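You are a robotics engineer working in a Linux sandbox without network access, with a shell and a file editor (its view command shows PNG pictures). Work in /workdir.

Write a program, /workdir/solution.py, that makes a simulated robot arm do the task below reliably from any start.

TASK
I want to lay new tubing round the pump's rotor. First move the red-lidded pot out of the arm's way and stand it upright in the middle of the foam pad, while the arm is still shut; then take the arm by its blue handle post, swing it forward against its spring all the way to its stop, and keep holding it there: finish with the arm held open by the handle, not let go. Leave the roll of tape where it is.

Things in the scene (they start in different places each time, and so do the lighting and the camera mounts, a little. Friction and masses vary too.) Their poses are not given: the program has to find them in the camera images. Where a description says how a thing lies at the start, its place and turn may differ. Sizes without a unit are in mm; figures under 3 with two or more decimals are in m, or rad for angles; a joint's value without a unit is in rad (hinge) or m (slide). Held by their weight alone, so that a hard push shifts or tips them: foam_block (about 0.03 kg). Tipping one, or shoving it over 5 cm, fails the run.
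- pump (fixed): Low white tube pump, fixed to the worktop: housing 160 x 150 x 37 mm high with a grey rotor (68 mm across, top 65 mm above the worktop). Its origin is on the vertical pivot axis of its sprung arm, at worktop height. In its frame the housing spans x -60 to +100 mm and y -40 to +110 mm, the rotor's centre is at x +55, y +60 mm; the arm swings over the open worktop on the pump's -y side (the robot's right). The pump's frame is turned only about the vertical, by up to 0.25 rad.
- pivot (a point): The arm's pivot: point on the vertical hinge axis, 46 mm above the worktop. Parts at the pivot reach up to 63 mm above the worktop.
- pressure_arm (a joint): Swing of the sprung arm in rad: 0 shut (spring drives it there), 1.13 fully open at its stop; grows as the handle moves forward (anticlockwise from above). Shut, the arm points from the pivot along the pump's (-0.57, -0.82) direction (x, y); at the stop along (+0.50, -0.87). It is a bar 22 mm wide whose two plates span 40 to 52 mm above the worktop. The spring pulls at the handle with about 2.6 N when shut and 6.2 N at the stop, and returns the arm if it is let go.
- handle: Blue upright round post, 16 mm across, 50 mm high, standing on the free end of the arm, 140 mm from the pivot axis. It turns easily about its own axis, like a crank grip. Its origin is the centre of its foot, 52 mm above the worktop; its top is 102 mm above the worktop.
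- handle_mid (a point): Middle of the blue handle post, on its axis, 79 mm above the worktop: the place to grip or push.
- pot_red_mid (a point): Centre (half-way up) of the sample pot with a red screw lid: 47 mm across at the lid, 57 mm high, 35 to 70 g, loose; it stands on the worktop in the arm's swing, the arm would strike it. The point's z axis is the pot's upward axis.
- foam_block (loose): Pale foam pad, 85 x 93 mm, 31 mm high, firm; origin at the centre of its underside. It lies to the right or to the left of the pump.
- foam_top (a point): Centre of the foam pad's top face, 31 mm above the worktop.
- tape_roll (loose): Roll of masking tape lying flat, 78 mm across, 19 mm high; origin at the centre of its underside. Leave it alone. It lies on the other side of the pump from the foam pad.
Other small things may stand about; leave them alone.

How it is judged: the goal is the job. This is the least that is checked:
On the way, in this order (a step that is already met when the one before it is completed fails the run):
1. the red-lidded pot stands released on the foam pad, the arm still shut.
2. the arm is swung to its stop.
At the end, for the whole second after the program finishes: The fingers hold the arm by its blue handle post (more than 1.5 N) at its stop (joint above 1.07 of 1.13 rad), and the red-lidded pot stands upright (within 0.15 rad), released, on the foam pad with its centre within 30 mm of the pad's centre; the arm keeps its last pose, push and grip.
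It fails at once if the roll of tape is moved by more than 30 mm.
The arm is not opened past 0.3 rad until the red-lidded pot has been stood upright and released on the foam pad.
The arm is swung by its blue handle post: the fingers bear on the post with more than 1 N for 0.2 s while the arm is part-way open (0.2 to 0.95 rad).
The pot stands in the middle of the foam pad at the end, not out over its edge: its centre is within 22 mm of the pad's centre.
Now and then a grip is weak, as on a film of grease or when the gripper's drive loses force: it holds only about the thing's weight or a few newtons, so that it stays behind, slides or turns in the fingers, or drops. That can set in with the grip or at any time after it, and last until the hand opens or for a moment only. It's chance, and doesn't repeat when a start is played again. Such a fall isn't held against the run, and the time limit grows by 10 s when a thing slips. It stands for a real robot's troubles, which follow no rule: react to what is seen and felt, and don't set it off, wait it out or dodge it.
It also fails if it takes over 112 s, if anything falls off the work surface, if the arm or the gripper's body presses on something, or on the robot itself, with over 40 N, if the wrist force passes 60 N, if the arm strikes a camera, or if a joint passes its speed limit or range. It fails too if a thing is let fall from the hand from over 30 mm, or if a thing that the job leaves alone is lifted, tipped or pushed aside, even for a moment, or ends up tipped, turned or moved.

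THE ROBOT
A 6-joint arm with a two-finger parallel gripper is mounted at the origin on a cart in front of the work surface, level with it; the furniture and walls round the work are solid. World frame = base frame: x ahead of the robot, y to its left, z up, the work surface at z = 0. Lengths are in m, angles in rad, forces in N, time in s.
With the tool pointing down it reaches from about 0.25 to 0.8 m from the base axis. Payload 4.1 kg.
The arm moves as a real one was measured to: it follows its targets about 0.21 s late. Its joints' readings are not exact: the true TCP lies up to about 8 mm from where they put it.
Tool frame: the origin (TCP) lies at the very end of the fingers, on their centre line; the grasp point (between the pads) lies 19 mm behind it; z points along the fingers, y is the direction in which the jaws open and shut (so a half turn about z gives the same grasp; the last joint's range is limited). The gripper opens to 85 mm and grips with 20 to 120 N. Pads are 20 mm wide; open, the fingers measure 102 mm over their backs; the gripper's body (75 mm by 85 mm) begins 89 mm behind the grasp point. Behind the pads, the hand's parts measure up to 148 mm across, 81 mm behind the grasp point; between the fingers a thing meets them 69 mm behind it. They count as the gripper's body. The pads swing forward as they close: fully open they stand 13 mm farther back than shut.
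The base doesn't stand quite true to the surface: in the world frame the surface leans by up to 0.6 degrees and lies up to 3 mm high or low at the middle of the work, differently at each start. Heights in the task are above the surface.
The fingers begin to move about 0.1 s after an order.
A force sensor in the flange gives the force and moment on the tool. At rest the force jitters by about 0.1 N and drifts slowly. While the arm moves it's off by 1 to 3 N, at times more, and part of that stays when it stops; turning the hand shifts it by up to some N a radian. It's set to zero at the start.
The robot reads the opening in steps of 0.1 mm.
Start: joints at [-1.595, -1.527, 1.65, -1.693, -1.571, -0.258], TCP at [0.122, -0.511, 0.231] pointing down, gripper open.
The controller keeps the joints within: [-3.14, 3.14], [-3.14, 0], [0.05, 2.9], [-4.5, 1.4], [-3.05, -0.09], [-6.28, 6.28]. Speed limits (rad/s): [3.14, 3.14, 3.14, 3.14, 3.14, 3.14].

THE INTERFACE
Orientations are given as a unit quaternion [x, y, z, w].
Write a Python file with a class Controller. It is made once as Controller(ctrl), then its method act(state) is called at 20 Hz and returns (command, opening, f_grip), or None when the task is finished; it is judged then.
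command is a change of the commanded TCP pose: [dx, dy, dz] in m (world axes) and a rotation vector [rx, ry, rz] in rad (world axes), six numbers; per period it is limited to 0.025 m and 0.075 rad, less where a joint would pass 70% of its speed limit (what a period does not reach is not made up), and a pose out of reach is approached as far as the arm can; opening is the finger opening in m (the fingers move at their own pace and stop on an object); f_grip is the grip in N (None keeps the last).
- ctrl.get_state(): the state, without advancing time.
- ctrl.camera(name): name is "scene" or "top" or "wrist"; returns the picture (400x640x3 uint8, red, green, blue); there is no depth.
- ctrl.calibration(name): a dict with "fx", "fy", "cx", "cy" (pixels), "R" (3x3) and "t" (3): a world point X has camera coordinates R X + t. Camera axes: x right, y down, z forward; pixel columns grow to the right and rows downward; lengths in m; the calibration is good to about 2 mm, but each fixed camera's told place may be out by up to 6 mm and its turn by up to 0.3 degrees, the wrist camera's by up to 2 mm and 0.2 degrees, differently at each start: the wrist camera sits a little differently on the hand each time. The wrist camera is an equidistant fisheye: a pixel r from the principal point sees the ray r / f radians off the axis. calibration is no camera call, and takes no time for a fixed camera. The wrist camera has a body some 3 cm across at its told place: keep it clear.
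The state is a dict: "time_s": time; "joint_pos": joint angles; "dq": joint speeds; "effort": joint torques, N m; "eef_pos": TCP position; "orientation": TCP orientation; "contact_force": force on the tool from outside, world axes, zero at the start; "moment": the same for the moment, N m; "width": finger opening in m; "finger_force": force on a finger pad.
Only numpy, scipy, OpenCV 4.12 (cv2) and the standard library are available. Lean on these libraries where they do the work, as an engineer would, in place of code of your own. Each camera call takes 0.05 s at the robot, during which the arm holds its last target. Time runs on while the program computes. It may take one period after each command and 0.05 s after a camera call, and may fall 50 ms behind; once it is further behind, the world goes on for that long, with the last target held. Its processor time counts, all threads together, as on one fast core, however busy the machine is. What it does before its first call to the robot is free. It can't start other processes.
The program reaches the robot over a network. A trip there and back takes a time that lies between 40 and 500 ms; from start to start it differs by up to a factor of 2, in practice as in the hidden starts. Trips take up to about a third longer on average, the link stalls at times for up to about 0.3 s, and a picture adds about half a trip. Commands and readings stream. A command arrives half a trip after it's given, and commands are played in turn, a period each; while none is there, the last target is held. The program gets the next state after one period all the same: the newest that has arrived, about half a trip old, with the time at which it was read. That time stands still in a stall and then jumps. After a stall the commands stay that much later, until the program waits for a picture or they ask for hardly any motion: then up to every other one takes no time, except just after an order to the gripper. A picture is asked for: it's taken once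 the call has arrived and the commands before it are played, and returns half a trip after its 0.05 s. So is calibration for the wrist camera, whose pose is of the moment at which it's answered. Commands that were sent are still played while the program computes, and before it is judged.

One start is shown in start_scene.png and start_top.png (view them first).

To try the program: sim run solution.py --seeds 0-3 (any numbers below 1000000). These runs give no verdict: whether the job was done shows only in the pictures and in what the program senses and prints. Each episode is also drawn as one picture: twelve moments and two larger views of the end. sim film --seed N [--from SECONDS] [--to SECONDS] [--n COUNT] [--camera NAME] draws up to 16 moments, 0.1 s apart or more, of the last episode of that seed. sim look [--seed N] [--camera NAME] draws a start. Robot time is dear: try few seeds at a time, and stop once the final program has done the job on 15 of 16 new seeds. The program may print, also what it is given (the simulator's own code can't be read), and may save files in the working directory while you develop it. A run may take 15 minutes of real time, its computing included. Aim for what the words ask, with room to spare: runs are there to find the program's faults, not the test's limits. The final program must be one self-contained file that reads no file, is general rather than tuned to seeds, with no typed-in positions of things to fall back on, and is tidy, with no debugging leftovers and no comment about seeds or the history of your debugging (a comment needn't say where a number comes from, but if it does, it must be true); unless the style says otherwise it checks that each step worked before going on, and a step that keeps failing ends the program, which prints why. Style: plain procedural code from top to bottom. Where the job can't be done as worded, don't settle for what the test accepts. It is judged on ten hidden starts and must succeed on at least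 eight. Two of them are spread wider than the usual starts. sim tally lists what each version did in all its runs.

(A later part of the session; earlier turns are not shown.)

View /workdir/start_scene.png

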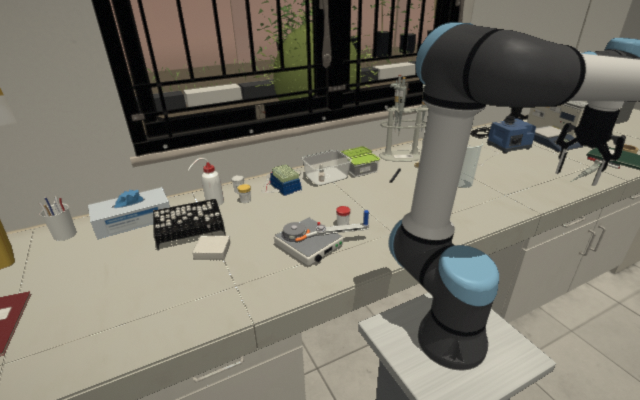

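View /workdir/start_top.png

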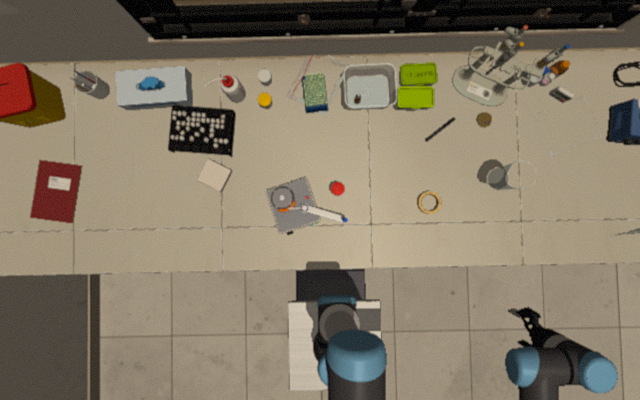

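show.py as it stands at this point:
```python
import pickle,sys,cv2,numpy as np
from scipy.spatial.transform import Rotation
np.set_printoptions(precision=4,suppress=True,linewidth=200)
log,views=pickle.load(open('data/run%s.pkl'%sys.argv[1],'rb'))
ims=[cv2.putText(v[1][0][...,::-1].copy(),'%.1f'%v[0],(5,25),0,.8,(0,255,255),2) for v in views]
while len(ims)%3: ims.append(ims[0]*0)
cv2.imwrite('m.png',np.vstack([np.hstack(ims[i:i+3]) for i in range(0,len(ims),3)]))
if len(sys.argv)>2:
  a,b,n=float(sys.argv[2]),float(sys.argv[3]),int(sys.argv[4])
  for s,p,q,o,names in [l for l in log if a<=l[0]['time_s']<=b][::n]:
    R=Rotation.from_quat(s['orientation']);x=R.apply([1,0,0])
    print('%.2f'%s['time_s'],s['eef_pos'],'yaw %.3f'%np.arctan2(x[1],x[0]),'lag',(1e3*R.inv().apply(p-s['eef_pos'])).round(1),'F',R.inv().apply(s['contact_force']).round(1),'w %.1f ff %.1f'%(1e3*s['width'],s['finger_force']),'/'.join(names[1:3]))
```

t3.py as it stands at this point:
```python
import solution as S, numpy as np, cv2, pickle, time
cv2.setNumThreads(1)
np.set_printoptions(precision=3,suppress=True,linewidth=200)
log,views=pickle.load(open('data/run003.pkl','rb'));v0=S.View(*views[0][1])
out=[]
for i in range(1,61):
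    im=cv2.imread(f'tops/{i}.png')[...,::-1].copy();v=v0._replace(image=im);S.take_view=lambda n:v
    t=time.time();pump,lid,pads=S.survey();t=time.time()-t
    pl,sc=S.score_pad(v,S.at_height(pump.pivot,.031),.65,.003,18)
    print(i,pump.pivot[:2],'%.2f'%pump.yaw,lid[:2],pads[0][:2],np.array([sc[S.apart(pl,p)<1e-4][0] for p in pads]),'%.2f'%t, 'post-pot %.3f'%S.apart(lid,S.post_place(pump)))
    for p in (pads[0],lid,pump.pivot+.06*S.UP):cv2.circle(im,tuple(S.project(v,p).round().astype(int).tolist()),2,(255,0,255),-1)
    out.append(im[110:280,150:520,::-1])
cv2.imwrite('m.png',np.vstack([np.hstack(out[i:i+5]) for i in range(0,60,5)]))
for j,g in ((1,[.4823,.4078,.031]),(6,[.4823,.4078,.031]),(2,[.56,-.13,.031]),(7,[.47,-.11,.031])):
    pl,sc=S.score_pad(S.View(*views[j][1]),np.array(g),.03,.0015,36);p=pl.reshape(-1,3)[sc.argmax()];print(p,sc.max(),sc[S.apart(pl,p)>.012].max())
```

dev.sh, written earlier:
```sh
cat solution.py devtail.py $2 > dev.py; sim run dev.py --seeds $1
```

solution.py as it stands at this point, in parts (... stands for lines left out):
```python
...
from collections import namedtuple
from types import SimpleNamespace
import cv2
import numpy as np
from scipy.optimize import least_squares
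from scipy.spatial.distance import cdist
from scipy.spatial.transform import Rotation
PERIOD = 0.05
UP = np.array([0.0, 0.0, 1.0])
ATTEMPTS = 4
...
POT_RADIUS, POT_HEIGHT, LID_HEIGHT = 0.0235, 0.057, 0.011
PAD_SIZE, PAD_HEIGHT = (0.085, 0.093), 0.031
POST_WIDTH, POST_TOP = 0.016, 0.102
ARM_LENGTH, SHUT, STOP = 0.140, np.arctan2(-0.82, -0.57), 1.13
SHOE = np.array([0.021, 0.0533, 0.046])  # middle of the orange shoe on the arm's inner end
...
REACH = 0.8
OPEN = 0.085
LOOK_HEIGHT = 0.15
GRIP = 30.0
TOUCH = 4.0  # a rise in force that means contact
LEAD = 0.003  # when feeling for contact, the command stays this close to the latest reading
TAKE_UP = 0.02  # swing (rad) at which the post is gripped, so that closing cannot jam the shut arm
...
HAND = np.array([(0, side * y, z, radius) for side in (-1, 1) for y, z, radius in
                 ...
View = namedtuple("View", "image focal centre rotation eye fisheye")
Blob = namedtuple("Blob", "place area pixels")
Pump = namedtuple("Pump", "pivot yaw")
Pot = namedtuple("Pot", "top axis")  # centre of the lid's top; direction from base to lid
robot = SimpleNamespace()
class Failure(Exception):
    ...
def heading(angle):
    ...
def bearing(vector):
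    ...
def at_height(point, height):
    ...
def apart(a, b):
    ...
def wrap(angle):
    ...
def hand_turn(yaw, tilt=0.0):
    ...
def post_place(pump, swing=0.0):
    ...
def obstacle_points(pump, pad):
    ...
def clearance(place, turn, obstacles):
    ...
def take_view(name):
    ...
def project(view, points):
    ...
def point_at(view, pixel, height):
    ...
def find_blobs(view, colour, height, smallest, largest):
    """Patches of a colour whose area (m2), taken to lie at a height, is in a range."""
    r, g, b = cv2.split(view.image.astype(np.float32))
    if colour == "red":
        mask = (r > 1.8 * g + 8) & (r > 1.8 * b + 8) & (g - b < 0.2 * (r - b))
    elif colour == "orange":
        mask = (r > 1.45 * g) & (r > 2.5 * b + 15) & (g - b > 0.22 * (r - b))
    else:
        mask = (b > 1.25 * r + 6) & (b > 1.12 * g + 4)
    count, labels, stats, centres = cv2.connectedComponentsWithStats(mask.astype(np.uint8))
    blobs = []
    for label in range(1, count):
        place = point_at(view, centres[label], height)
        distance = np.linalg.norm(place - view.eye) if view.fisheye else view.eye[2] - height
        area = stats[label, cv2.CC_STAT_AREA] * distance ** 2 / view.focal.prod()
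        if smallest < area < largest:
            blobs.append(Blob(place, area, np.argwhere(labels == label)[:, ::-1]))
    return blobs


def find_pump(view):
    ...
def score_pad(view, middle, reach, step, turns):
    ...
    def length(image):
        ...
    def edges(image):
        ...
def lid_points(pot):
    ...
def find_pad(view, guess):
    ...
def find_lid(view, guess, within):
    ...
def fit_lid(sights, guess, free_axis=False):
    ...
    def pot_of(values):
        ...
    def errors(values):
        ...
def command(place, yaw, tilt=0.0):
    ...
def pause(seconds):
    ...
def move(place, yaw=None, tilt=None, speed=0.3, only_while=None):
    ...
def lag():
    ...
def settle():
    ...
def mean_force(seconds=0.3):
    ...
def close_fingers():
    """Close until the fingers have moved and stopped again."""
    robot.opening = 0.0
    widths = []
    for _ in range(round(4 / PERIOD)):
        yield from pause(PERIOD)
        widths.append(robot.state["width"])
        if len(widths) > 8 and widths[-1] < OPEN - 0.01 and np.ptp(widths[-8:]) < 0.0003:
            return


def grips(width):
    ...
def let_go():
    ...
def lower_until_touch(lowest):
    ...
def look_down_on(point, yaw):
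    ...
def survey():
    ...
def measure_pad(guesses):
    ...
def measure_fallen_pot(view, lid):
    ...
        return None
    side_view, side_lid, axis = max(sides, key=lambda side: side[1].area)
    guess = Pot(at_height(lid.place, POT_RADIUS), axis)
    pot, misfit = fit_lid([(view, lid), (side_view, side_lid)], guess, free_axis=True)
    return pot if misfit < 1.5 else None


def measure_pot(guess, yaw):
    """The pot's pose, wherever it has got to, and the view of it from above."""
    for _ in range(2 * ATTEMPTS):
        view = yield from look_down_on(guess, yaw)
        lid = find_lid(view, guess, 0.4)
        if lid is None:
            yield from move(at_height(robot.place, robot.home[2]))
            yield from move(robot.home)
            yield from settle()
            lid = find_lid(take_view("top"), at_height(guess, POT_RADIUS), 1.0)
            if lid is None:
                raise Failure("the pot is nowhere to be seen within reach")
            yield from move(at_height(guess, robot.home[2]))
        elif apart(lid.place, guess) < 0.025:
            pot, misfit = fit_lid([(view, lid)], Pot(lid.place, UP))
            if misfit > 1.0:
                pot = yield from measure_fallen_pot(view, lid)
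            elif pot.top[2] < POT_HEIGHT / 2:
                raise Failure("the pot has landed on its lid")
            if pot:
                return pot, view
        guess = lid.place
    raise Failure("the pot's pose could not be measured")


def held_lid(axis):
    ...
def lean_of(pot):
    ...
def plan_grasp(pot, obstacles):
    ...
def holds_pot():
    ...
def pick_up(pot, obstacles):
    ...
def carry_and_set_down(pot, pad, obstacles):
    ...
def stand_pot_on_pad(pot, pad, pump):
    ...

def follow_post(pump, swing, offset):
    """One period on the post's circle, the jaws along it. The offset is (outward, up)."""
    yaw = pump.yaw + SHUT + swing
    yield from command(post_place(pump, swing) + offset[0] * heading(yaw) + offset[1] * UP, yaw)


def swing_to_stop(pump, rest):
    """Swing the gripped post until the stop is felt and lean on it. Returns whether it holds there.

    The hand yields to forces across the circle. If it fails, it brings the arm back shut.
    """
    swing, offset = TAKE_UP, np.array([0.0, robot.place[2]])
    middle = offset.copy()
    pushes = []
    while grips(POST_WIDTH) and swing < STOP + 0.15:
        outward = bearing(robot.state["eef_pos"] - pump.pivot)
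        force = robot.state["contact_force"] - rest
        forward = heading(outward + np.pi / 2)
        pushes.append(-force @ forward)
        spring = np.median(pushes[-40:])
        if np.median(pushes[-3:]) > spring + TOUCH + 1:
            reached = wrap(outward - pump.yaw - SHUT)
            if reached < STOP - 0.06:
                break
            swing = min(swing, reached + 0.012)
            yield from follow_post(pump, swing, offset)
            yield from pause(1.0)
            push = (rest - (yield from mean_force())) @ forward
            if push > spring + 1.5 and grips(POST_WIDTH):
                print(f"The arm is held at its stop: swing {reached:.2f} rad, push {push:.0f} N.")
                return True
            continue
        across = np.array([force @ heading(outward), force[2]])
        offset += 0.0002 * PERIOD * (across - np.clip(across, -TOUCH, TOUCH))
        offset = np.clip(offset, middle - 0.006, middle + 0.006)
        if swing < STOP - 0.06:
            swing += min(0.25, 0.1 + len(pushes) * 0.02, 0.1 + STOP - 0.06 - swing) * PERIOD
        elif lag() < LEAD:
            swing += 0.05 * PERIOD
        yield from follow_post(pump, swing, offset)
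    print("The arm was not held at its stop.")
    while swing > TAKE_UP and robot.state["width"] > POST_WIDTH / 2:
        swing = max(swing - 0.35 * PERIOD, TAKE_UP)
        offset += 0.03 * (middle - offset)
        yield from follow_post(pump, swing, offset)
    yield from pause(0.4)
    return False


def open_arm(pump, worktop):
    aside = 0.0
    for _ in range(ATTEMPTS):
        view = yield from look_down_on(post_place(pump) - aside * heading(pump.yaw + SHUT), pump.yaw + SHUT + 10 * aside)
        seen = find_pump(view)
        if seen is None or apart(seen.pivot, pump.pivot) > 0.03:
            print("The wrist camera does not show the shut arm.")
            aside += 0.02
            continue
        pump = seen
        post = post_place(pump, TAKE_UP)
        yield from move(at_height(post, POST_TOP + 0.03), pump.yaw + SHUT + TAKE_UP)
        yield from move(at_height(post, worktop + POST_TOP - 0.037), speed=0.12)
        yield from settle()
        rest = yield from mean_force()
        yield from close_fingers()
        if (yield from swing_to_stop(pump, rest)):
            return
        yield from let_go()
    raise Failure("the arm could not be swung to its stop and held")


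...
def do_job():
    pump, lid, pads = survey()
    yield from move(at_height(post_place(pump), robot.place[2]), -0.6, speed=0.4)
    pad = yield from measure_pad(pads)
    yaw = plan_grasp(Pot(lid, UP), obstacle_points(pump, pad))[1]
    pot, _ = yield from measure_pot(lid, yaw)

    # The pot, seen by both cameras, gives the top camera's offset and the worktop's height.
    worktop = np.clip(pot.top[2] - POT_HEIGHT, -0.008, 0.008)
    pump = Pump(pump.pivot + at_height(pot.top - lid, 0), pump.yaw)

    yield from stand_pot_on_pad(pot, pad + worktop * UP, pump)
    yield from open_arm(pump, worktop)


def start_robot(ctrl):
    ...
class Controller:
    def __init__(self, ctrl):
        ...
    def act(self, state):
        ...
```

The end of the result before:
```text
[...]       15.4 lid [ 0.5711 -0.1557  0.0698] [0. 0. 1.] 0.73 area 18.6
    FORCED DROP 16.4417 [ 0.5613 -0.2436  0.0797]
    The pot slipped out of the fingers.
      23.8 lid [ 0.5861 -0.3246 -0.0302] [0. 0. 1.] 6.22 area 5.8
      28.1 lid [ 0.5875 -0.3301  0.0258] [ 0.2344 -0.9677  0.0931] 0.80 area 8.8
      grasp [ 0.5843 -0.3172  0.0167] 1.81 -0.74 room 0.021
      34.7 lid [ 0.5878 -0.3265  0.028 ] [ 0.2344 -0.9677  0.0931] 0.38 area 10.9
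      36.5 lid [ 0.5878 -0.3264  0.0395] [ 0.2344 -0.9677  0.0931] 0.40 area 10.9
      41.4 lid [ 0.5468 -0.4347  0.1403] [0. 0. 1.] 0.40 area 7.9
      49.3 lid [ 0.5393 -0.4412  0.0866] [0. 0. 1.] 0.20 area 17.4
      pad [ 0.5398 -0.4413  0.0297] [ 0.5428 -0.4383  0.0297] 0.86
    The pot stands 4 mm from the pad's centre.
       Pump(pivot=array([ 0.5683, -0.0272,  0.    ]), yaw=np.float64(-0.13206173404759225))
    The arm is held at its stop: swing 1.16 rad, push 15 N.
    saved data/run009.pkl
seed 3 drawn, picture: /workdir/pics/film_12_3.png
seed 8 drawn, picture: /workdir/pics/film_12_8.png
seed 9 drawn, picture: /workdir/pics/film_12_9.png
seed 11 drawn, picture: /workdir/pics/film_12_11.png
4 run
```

```bash
cd /workdir; python3 show.py 010; cp m.png m1.png; python3 show.py 011; python3 -c "
import cv2;a=cv2.imread('m.png');cv2.imwrite('m.png',a[400:1200])"
```

View /workdir/m.png

View /workdir/m1.png

View /workdir/pics/film_12_8.png

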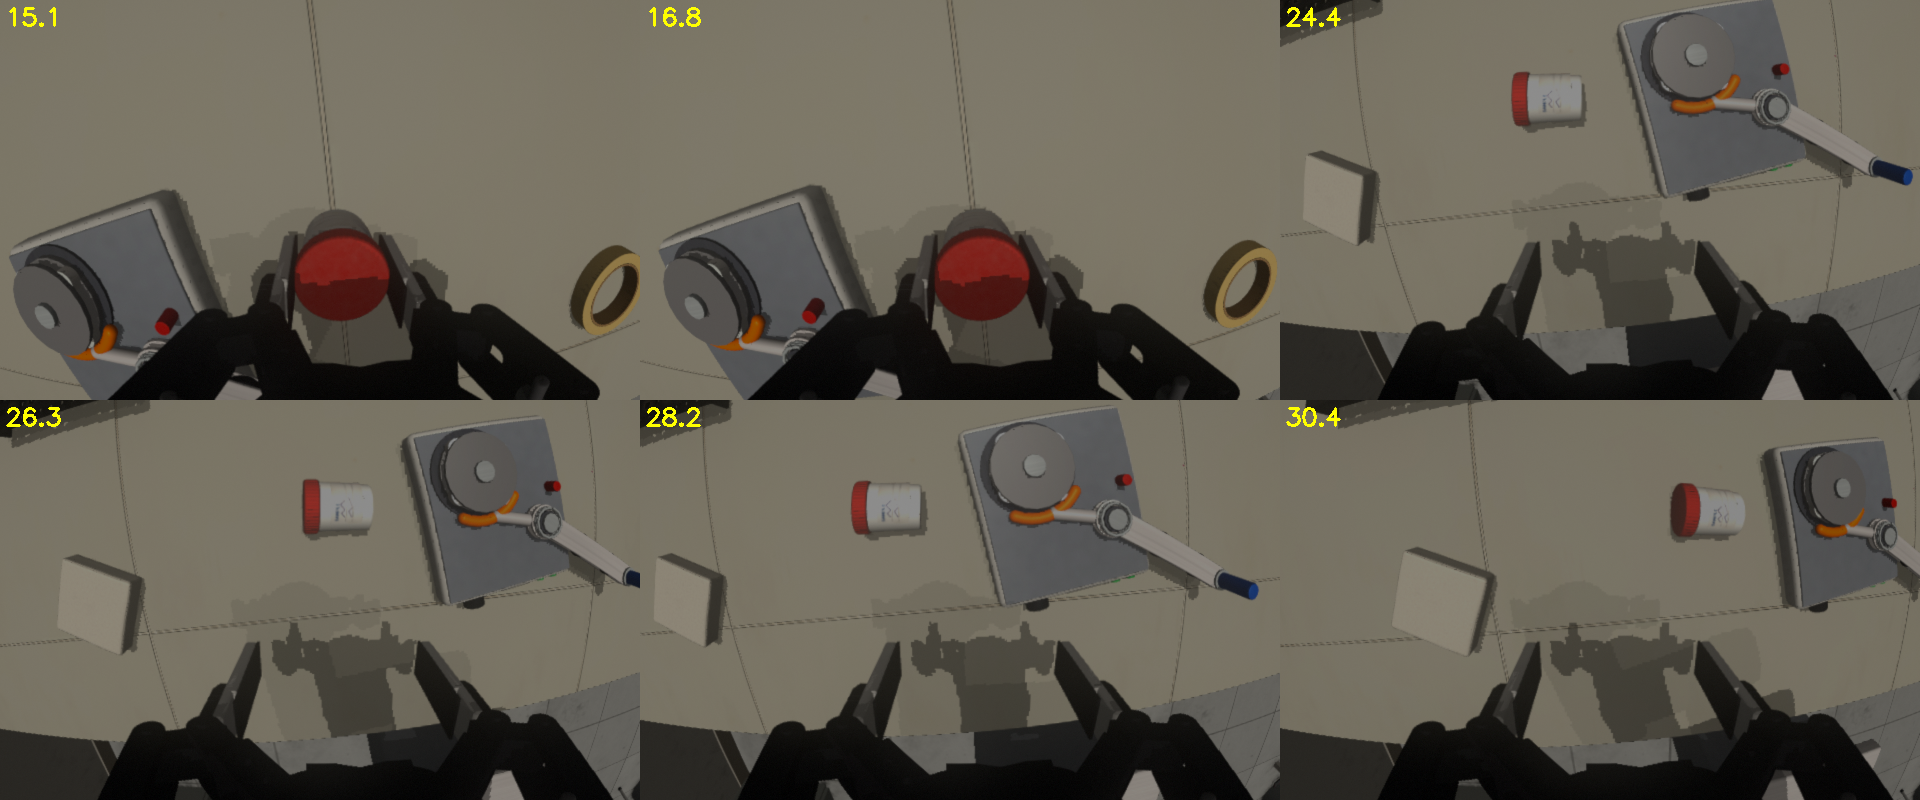

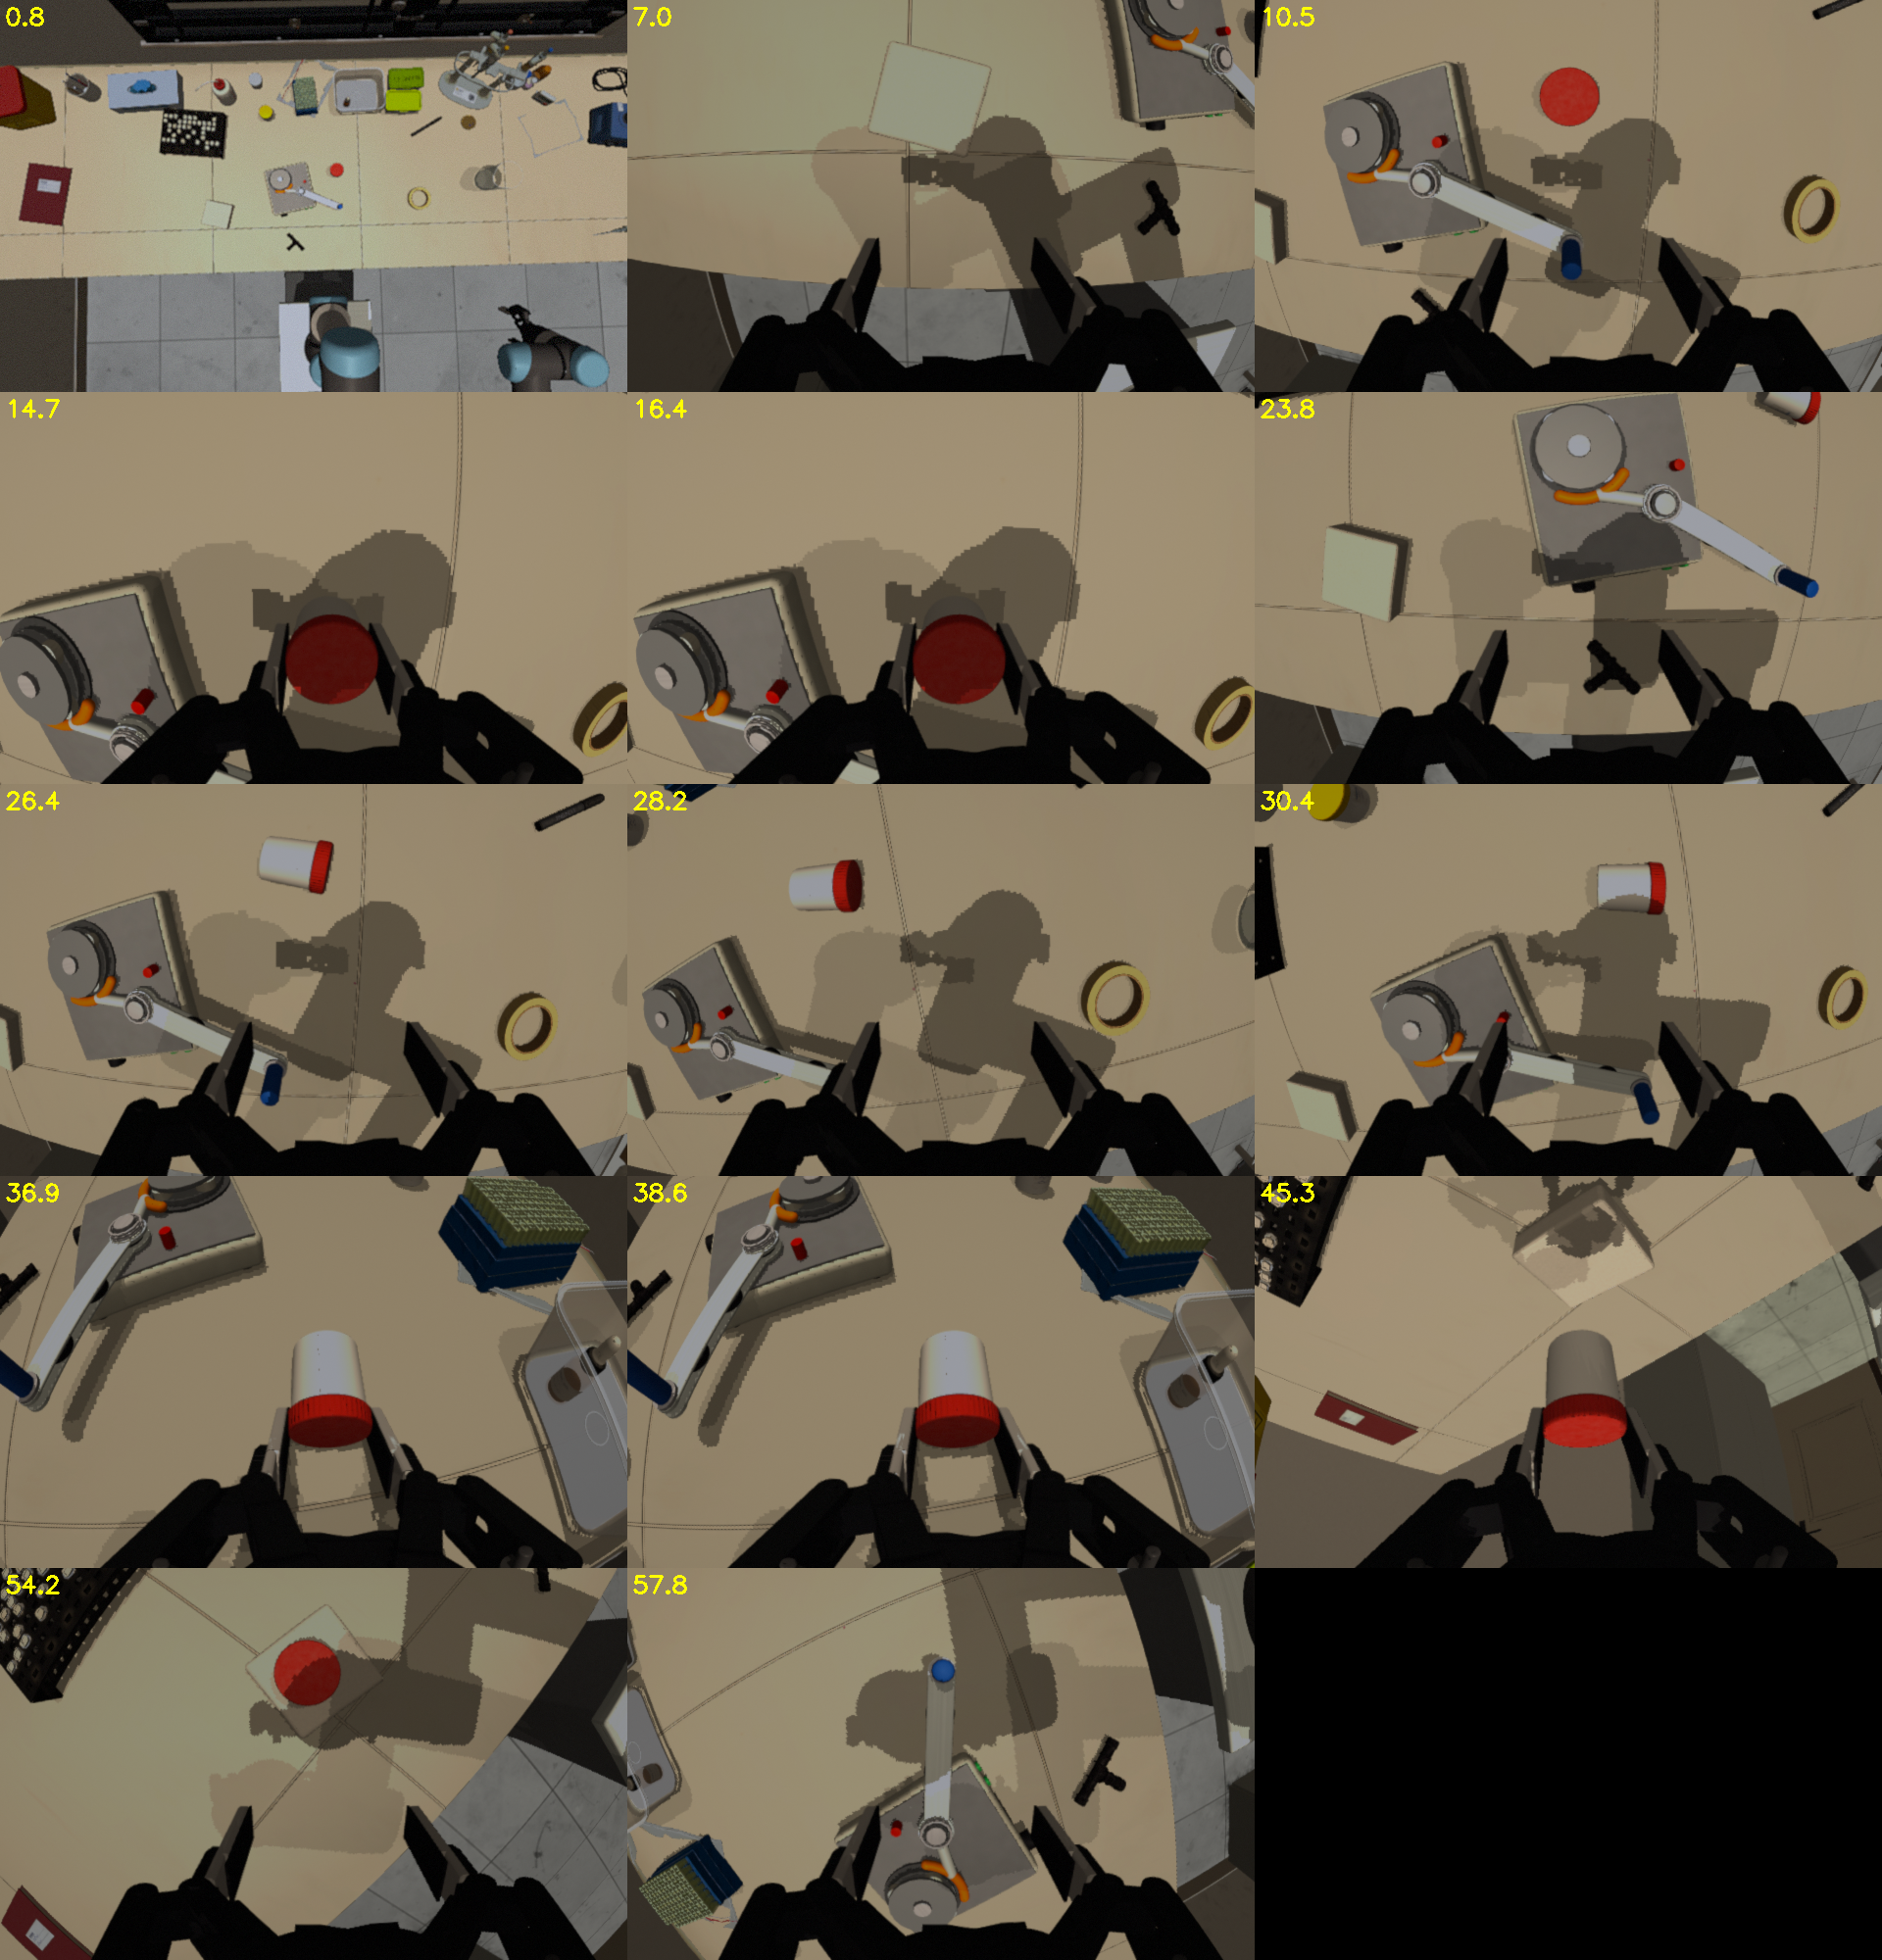

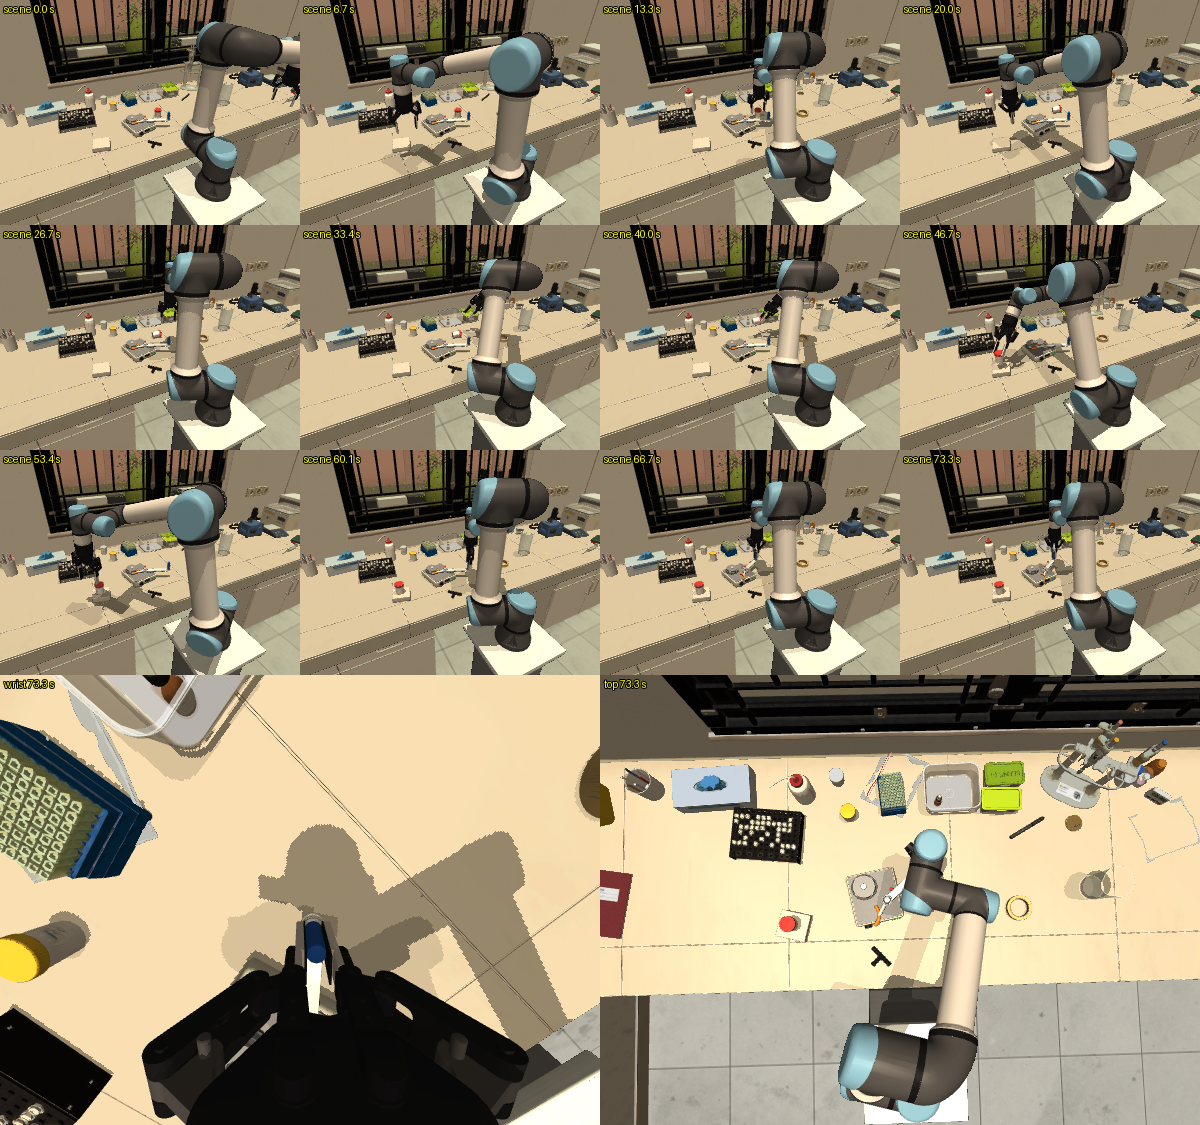

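```bash
cd /workdir; cat > t6.py <<'E'
import solution as S, numpy as np, cv2, pickle,glob
log,views=pickle.load(open('data/run011.pkl','rb'))
im=views[8][1][0];print(im[110,388:424:2])
for f in sorted(glob.glob('data/run*')):
    log,views=pickle.load(open(f,'rb'))
    im=views[4][1][0];a=im[255:300,325:355].reshape(-1,3);print(f,'lid',a[a[:,0].argmin()],a[a[:,0].argmax()],'bench',im[30,320],end=' ')
    v=S.View(*views[-1][1]);b=S.find_blobs(v,'blue',.092,.7e-4,6e-4);b=[x for x in b if S.apart(x.place,v.eye)<.03]
    if b: a=v.image[b[0].pixels[:,1],b[0].pixels[:,0]];print('post',np.median(a,0),a[a[:,2].argmin()],round(b[0].area*1e6),end='')
    print()
E
python3 t6.py
```

```text
[[117 110  97]
 [ 85  74  64]
 [ 53  35  30]
 [ 55  35  31]
 [ 56  35  30]
 [ 56  36  30]
 [ 58  35  30]
 [ 59  35  30]
 [ 61  36  31]
 [ 95  37  33]
 [129  38  31]
 [128  38  32]
 [128  39  33]
 [128  39  33]
 [128  39  32]
 [124  39  33]
 [113  92  91]
 [137 137 136]]
data/run003.pkl lid [71 19 16] [75 20 17] bench [152 147 128] 
data/run004.pkl lid [71 17 15] [135  32  29] bench [139 138 127] post [ 14.  55. 120.] [43 48 62] 217
data/run005.pkl lid [85 21 16] [151  32  21] bench [136 124 101] post [ 20.  63. 124.] [37 48 73] 214
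data/run006.pkl lid [119  27  20] [150  36  28] bench [141 133 114] post [12. 50. 92.] [34 40 58] 207
data/run007.pkl lid [74 20 17] [79 26 22] bench [132 125 107] post [ 41.   71.5 134. ] [58 63 79] 206
data/run008.pkl lid [71 17 14] [75 21 16] bench [152 147 128] post [ 30.  71. 133.] [24 34 52] 203
data/run009.pkl lid [89 20 18] [150  32  26] bench [134 127 111] post [ 16.  65. 140.] [48 54 73] 208
data/run010.pkl lid [78 11  6] [82 18 12] bench [160 144 117] post [ 26.  66. 126.] [20 31 54] 208
data/run011.pkl lid [73 21 17] [129  36  30] bench [125 120 105]
```

```bash
cd /workdir; python3 - <<'E'
s=open('solution.py').read()
def rep(a,b):
    global s
    assert s.count(a)==1,a
    s=s.replace(a,b)
rep("        mask = (r > 1.8 * g + 8) & (r > 1.8 * b + 8) & (g - b < 0.2 * (r - b))\n",
"""        other = np.maximum(g, b)
        ratio = np.clip(1 + other / 110, 1.3, 1.8)  # shaded red is duller
        mask = (r > ratio * other + 5) & (g - b < 0.25 * (r - b) + 1)
""")
rep("(g - b > 0.22 * (r - b))","(g - b > 0.25 * (r - b))")
rep('''    widths = []
    for _ in range(round(4 / PERIOD)):
        yield from pause(PERIOD)
        widths.append(robot.state["width"])
        if len(widths) > 8 and widths[-1] < OPEN - 0.01 and np.ptp(widths[-8:]) < 0.0003:
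            return
''','''    last = robot.state
    for _ in range(round(4 / PERIOD)):
        yield from pause(PERIOD)
        if abs(robot.state["width"] - last["width"]) > 0.0003:
            last = robot.state
        elif last["width"] < OPEN - 0.01 and robot.state["time_s"] > last["time_s"] + 0.3:
            return
''')
rep('''            yield from move(at_height(robot.place, robot.home[2]))
            yield from move(robot.home)
            yield from settle()
            lid = find_lid(take_view("top"), at_height(guess, POT_RADIUS), 1.0)
            if lid is None:
                raise Failure("the pot is nowhere to be seen within reach")
            yield from move(at_height(guess, robot.home[2]))
''','''            lid = yield from search_from_top(guess)
''')
rep('''def measure_pot(guess, yaw):''','''def search_from_top(guess):
    """Take the arm out of the top camera's way, find the lid, and come back."""
    yield from move(robot.ahead, speed=0.4)
    yield from move(robot.home, speed=0.4)
    yield from settle()
    lid = find_lid(take_view("top"), at_height(guess, POT_RADIUS), 2 * REACH)
    if lid is None:
        raise Failure("the pot is nowhere to be seen within reach")
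    yield from move(robot.ahead, speed=0.4)
    return lid


def measure_pot(guess, yaw):''')
rep("    yield from move(at_height(post_place(pump), robot.place[2]), -0.6, speed=0.4)\n",
"    robot.ahead = at_height(post_place(pump), robot.home[2])  # on the way between home and the work\n    yield from move(robot.ahead, robot.yaw / 2, speed=0.4)\n")
rep("-0.008, 0.008)","-0.012, 0.012)")
rep('''    while grips(POST_WIDTH) and swing < STOP + 0.15:
''','''    for tick in range(round(20 / PERIOD)):
        if not grips(POST_WIDTH) or swing > STOP + 0.15:
            break
''')
rep("0.1 + len(pushes) * 0.02","0.1 + 0.02 * tick")
rep('''    aside = 0.0
    for _ in range(ATTEMPTS):
        view = yield from look_down_on(post_place(pump) - aside * heading(pump.yaw + SHUT), pump.yaw + SHUT + 10 * aside)
''','''    """Find the shut arm, grip its post and swing it open."""
    askew = 0.0
    for _ in range(ATTEMPTS):
        view = yield from look_down_on(post_place(pump), pump.yaw + SHUT + askew)
''')
rep("            aside += 0.02\n","            askew += 0.1\n")
open('solution.py','w').write(s)
E
python3 t3.py | awk '{print $1,$2,$3,$4,$5,$6,$7,$8,$9,$10,$11,$12,$13}' | column -c 200 | head -40
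cat > t7.py <<'E'
import solution as S, numpy as np, cv2, pickle,glob
np.set_printoptions(precision=4,suppress=True,linewidth=200)
for f in sorted(glob.glob('data/run*')):
    log,views=pickle.load(open(f,'rb'));v=S.View(*views[2][1]);l=S.find_lid(v,S.at_height(v.eye,.057),.1);print(f,S.fit_lid([(v,l)],S.Pot(l.place,S.UP)))
log,views=pickle.load(open('data/run011.pkl','rb'))
vs=[S.View(*views[j][1]) for j in (6,7,8)];ls=[S.find_lid(v,np.array([.524,.188,.05]),.05) for v in vs];print([l.area for l in ls])
print(S.fit_lid([(vs[0],ls[0]),(vs[2],ls[2])],S.Pot(S.at_height(ls[0].place,.0235),np.array([0,1.,0])),True))
E
python3 t7.py
cat > drop2.py <<'E'
_fl2 = find_lid
_hid = []
def find_lid(view, guess, within):
    if within == 0.4 and _d.n and not _hid and guess[1] > 0:
        _hid.append(1); print("HIDDEN"); return None
    return _fl2(view, guess, within)
_act5 = Controller.act
_h = SimpleNamespace(n=0, t=0)
def _act6(self, state):
    out = _act5(self, state)
    if out is not None and "swing_to_stop" in _log[-1][4] and not _hid:
        _h.t += 1
        if _h.t > 60 and _h.n < 12:
            if not _h.n: print("FORCED OPEN", state["time_s"])
            _h.n += 1; out = out[0], 0.06, out[2]
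    return out
Controller.act = _act6
E
sh dev.sh 9,2,12,21 "drop.py drop2.py"
```

```text
data/run003.pkl (Pot(top=array([ 0.5654, -0.1319,  0.0584]), axis=array([0., 0., 1.])), np.float64(0.21065556689903162))
data/run004.pkl (Pot(top=array([ 0.6114, -0.0552,  0.0628]), axis=array([0., 0., 1.])), np.float64(0.26553295296157914))
data/run005.pkl (Pot(top=array([ 0.6652, -0.0028,  0.0666]), axis=array([0., 0., 1.])), np.float64(0.22125283558059905))
data/run006.pkl (Pot(top=array([ 0.5642, -0.0965,  0.0615]), axis=array([0., 0., 1.])), np.float64(0.21308575785193457))
data/run007.pkl (Pot(top=array([0.6426, 0.0645, 0.0606]), axis=array([0., 0., 1.])), np.float64(0.2546409121298387))
data/run008.pkl (Pot(top=array([ 0.5664, -0.1315,  0.058 ]), axis=array([0., 0., 1.])), np.float64(0.2330138675243242))
data/run009.pkl (Pot(top=array([ 0.571 , -0.1541,  0.0577]), axis=array([0., 0., 1.])), np.float64(0.24709515854675848))
data/run010.pkl (Pot(top=array([ 0.6069, -0.0576,  0.0603]), axis=array([0., 0., 1.])), np.float64(0.20285468158846792))
data/run011.pkl (Pot(top=array([ 0.5542, -0.1386,  0.0591]), axis=array([0., 0., 1.])), np.float64(0.2214425069413027))
[np.float64(0.0005435751272601945), np.float64(0.0005141898843200428), np.float64(0.0008863717526041591)]
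(Pot(top=array([0.5245, 0.1936, 0.0266]), axis=array([0.1277, 0.9901, 0.059 ])), np.float64(0.782933923223687))
seed 9: ran (29.28 s, 0.35 s of it while the program computed)
  peaks (forces smoothed over 0.04 s; joint_speed as a share of its limit): {'wrist_N': 6.41, 'joint_speed': 0.28}
  printed:
       Pump(pivot=array([ 0.4994, -0.0127,  0.    ]), yaw=np.float64(0.17017961227793243))
      pad [0.4634 0.4343 0.031 ] [0.4589 0.4298 0.031 ] 0.81
      grasp [ 0.5567 -0.1277  0.0245] -0.13 -0.00 room 0.030
      11.0 lid [ 0.5542 -0.1386  0.0594] [0. 0. 1.] 0.22 area 17.6
      grasp [ 0.5542 -0.1386  0.0269] -0.13 -0.00 room 0.030
      15.0 lid [ 0.5546 -0.1404  0.0627] [0. 0. 1.] 1.98 area 18.7
      16.7 lid [ 0.5544 -0.1403  0.0741] [0. 0. 1.] 0.91 area 18.7
    FORCED DROP 18.3083 [ 0.5385 -0.0452  0.115 ]
    The pot slipped out of the fingers.
    HIDDEN
    Stopped: the pot is nowhere to be seen within reach
    saved data/run012.pkl
seed 2: ran (72.06 s, 0.34 s of it while the program computed)
  peaks (forces smoothed over 0.04 s; joint_speed as a share of its limit): {'wrist_N': 25.95, 'joint_speed': 0.42}
  printed:
       Pump(pivot=array([0.558, 0.064, 0.   ]), yaw=np.float64(-0.43164044269265434))
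      pad [0.549 0.442 0.031] [0.5445 0.4345 0.031 ] 0.86
      grasp [ 0.5349 -0.0667  0.0245] 0.00 -0.00 room 0.037
      10.0 lid [ 0.5324 -0.0744  0.0584] [0. 0. 1.] 0.24 area 17.5
      grasp [ 0.5324 -0.0744  0.0259] 0.00 -0.00 room 0.037
      13.7 lid [ 0.533  -0.0755  0.0593] [0. 0. 1.] 0.66 area 18.4
      15.1 lid [ 0.5328 -0.0753  0.0711] [0. 0. 1.] 0.69 area 18.3
    FORCED DROP 16.7 [0.5348 0.0294 0.105 ]
    The pot slipped out of the fingers.
    HIDDEN
      30.5 lid [ 0.3764  0.1599 -0.0269] [0. 0. 1.] 6.05 area 7.6
      34.4 lid [0.376  0.1669 0.026 ] [-0.0363  0.994   0.1032] 0.49 area 11.2
      grasp [0.3765 0.1536 0.0167] -1.53 -0.73 room 0.097
      40.6 lid [0.3751 0.1715 0.0302] [-0.0363  0.994   0.1032] 0.40 area 10.7
      42.0 lid [0.375  0.1717 0.0426] [-0.0363  0.994   0.1032] 0.34 area 10.8
      46.9 lid [0.5514 0.4246 0.1965] [0. 0. 1.] 0.27 area 9.7
      54.6 lid [0.5437 0.435  0.0929] [0. 0. 1.] 0.22 area 17.8
      pad [0.5445 0.4345 0.0324] [0.5415 0.4375 0.0324] 0.79
    The pot stands 3 mm from the pad's centre.
       Pump(pivot=array([0.555 , 0.0579, 0.    ]), yaw=np.float64(-0.4584407639095809))
    The arm is held at its stop: swing 1.16 rad, push 17 N.
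    saved data/run014.pkl
seed 12: ran (56.84 s, 0.33 s of it while the program computed)
  peaks (forces smoothed over 0.04 s; joint_speed as a share of its limit): {'wrist_N': 6.69, 'joint_speed': 0.59}
  printed:
       Pump(pivot=array([0.5882, 0.1867, 0.    ]), yaw=np.float64(-0.10247328084964336))
      pad [ 0.5162 -0.2393  0.031 ] [ 0.5252 -0.2528  0.031 ] 0.82
      grasp [0.5982 0.0464 0.0245] 0.00 -0.00 room 0.043
      10.2 lid [0.6038 0.0366 0.063 ] [0. 0. 1.] 0.23 area 18.1
      grasp [0.6038 0.0366 0.0305] 0.00 -0.00 room 0.044
    The grip on the pot did not hold.
      17.6 lid [0.604  0.0347 0.0625] [0. 0. 1.] 0.22 area 17.3
      grasp [0.604  0.0347 0.03  ] 0.00 -0.00 room 0.046
      21.9 lid [0.6044 0.0342 0.0646] [0. 0. 1.] 0.75 area 18.6
      23.7 lid [0.604  0.0342 0.0761] [0. 0. 1.] 0.72 area 18.5
    FORCED DROP 25.2167 [ 0.5486 -0.1674  0.087 ]
    The pot slipped out of the fingers.
      41.4 lid [ 0.623 -0.202 -0.023] [0. 0. 1.] 6.46 area 7.2
      46.4 lid [ 0.627  -0.2036  0.0373] [ 0.6348 -0.7672  0.0923] 1.23 area 11.9
      grasp [ 0.6185 -0.1934  0.0283] 2.26 -0.74 room 0.009
    Stopped: the arm does not come to rest at [ 0.619 -0.193  0.028]
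    saved data/run013.pkl
seed 21: ran (81.18 s, 0.34 s of it while the program computed)
  peaks (forces smoothed over 0.04 s; joint_speed as a share of its limit): {'wrist_N': 23.6, 'joint_speed': 0.39}
  printed:
       Pump(pivot=array([0.6225, 0.0433, 0.    ]), yaw=np.float64(-0.4759361844426522))
      pad [0.6135 0.2653 0.031 ] [0.6105 0.2608 0.031 ] 0.78
      grasp [ 0.5977 -0.081   0.0245] 0.00 -0.00 room 0.032
      8.7 lid [ 0.5971 -0.0936  0.0626] [0. 0. 1.] 0.25 area 18.1
      grasp [ 0.5971 -0.0936  0.0301] 0.00 -0.00 room 0.032
    The grip on the pot did not hold.
      15.5 lid [ 0.5972 -0.096   0.0623] [0. 0. 1.] 0.25 area 17.3
      grasp [ 0.5972 -0.096   0.0298] 0.00 -0.00 room 0.034
      19.4 lid [ 0.598  -0.0969  0.0639] [0. 0. 1.] 0.72 area 18.5
      20.9 lid [ 0.5976 -0.0969  0.0754] [0. 0. 1.] 0.69 area 18.4
    FORCED DROP 22.4583 [0.6032 0.0638 0.105 ]
    The pot slipped out of the fingers.
    HIDDEN
      36.9 lid [ 0.4177  0.2686 -0.0238] [0. 0. 1.] 6.35 area 7.0
      41.6 lid [0.4127 0.2674 0.0231] [-0.8553 -0.5028  0.1253] 0.38 area 11.3
      grasp [0.4243 0.2742 0.0133] 0.53 -0.72 room 0.112
      47.8 lid [0.4144 0.2675 0.0309] [-0.8553 -0.5028  0.1253] 0.61 area 11.6
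      49.4 lid [0.4139 0.2675 0.0434] [-0.8553 -0.5028  0.1253] 0.60 area 11.6
      54.7 lid [0.6169 0.2446 0.1549] [0. 0. 1.] 0.68 area 8.7
      63.1 lid [0.6127 0.2607 0.0897] [0. 0. 1.] 0.26 area 16.9
      pad [0.6105 0.2608 0.0366] [0.609  0.2608 0.0366] 0.84
    The pot stands 4 mm from the pad's centre.
       Pump(pivot=array([0.6182, 0.0311, 0.    ]), yaw=np.float64(-0.5064615323739434))
    The arm is held at its stop: swing 1.17 rad, push 15 N.
    saved data/run015.pkl
seed 2 drawn, picture: /workdir/pics/film_16_2.png
seed 9 drawn, picture: /workdir/pics/film_16_9.png
seed 12 drawn, picture: /workdir/pics/film_16_12.png
seed 21 drawn, picture: /workdir/pics/film_16_21.png
4 run
bash: column: command not found
```

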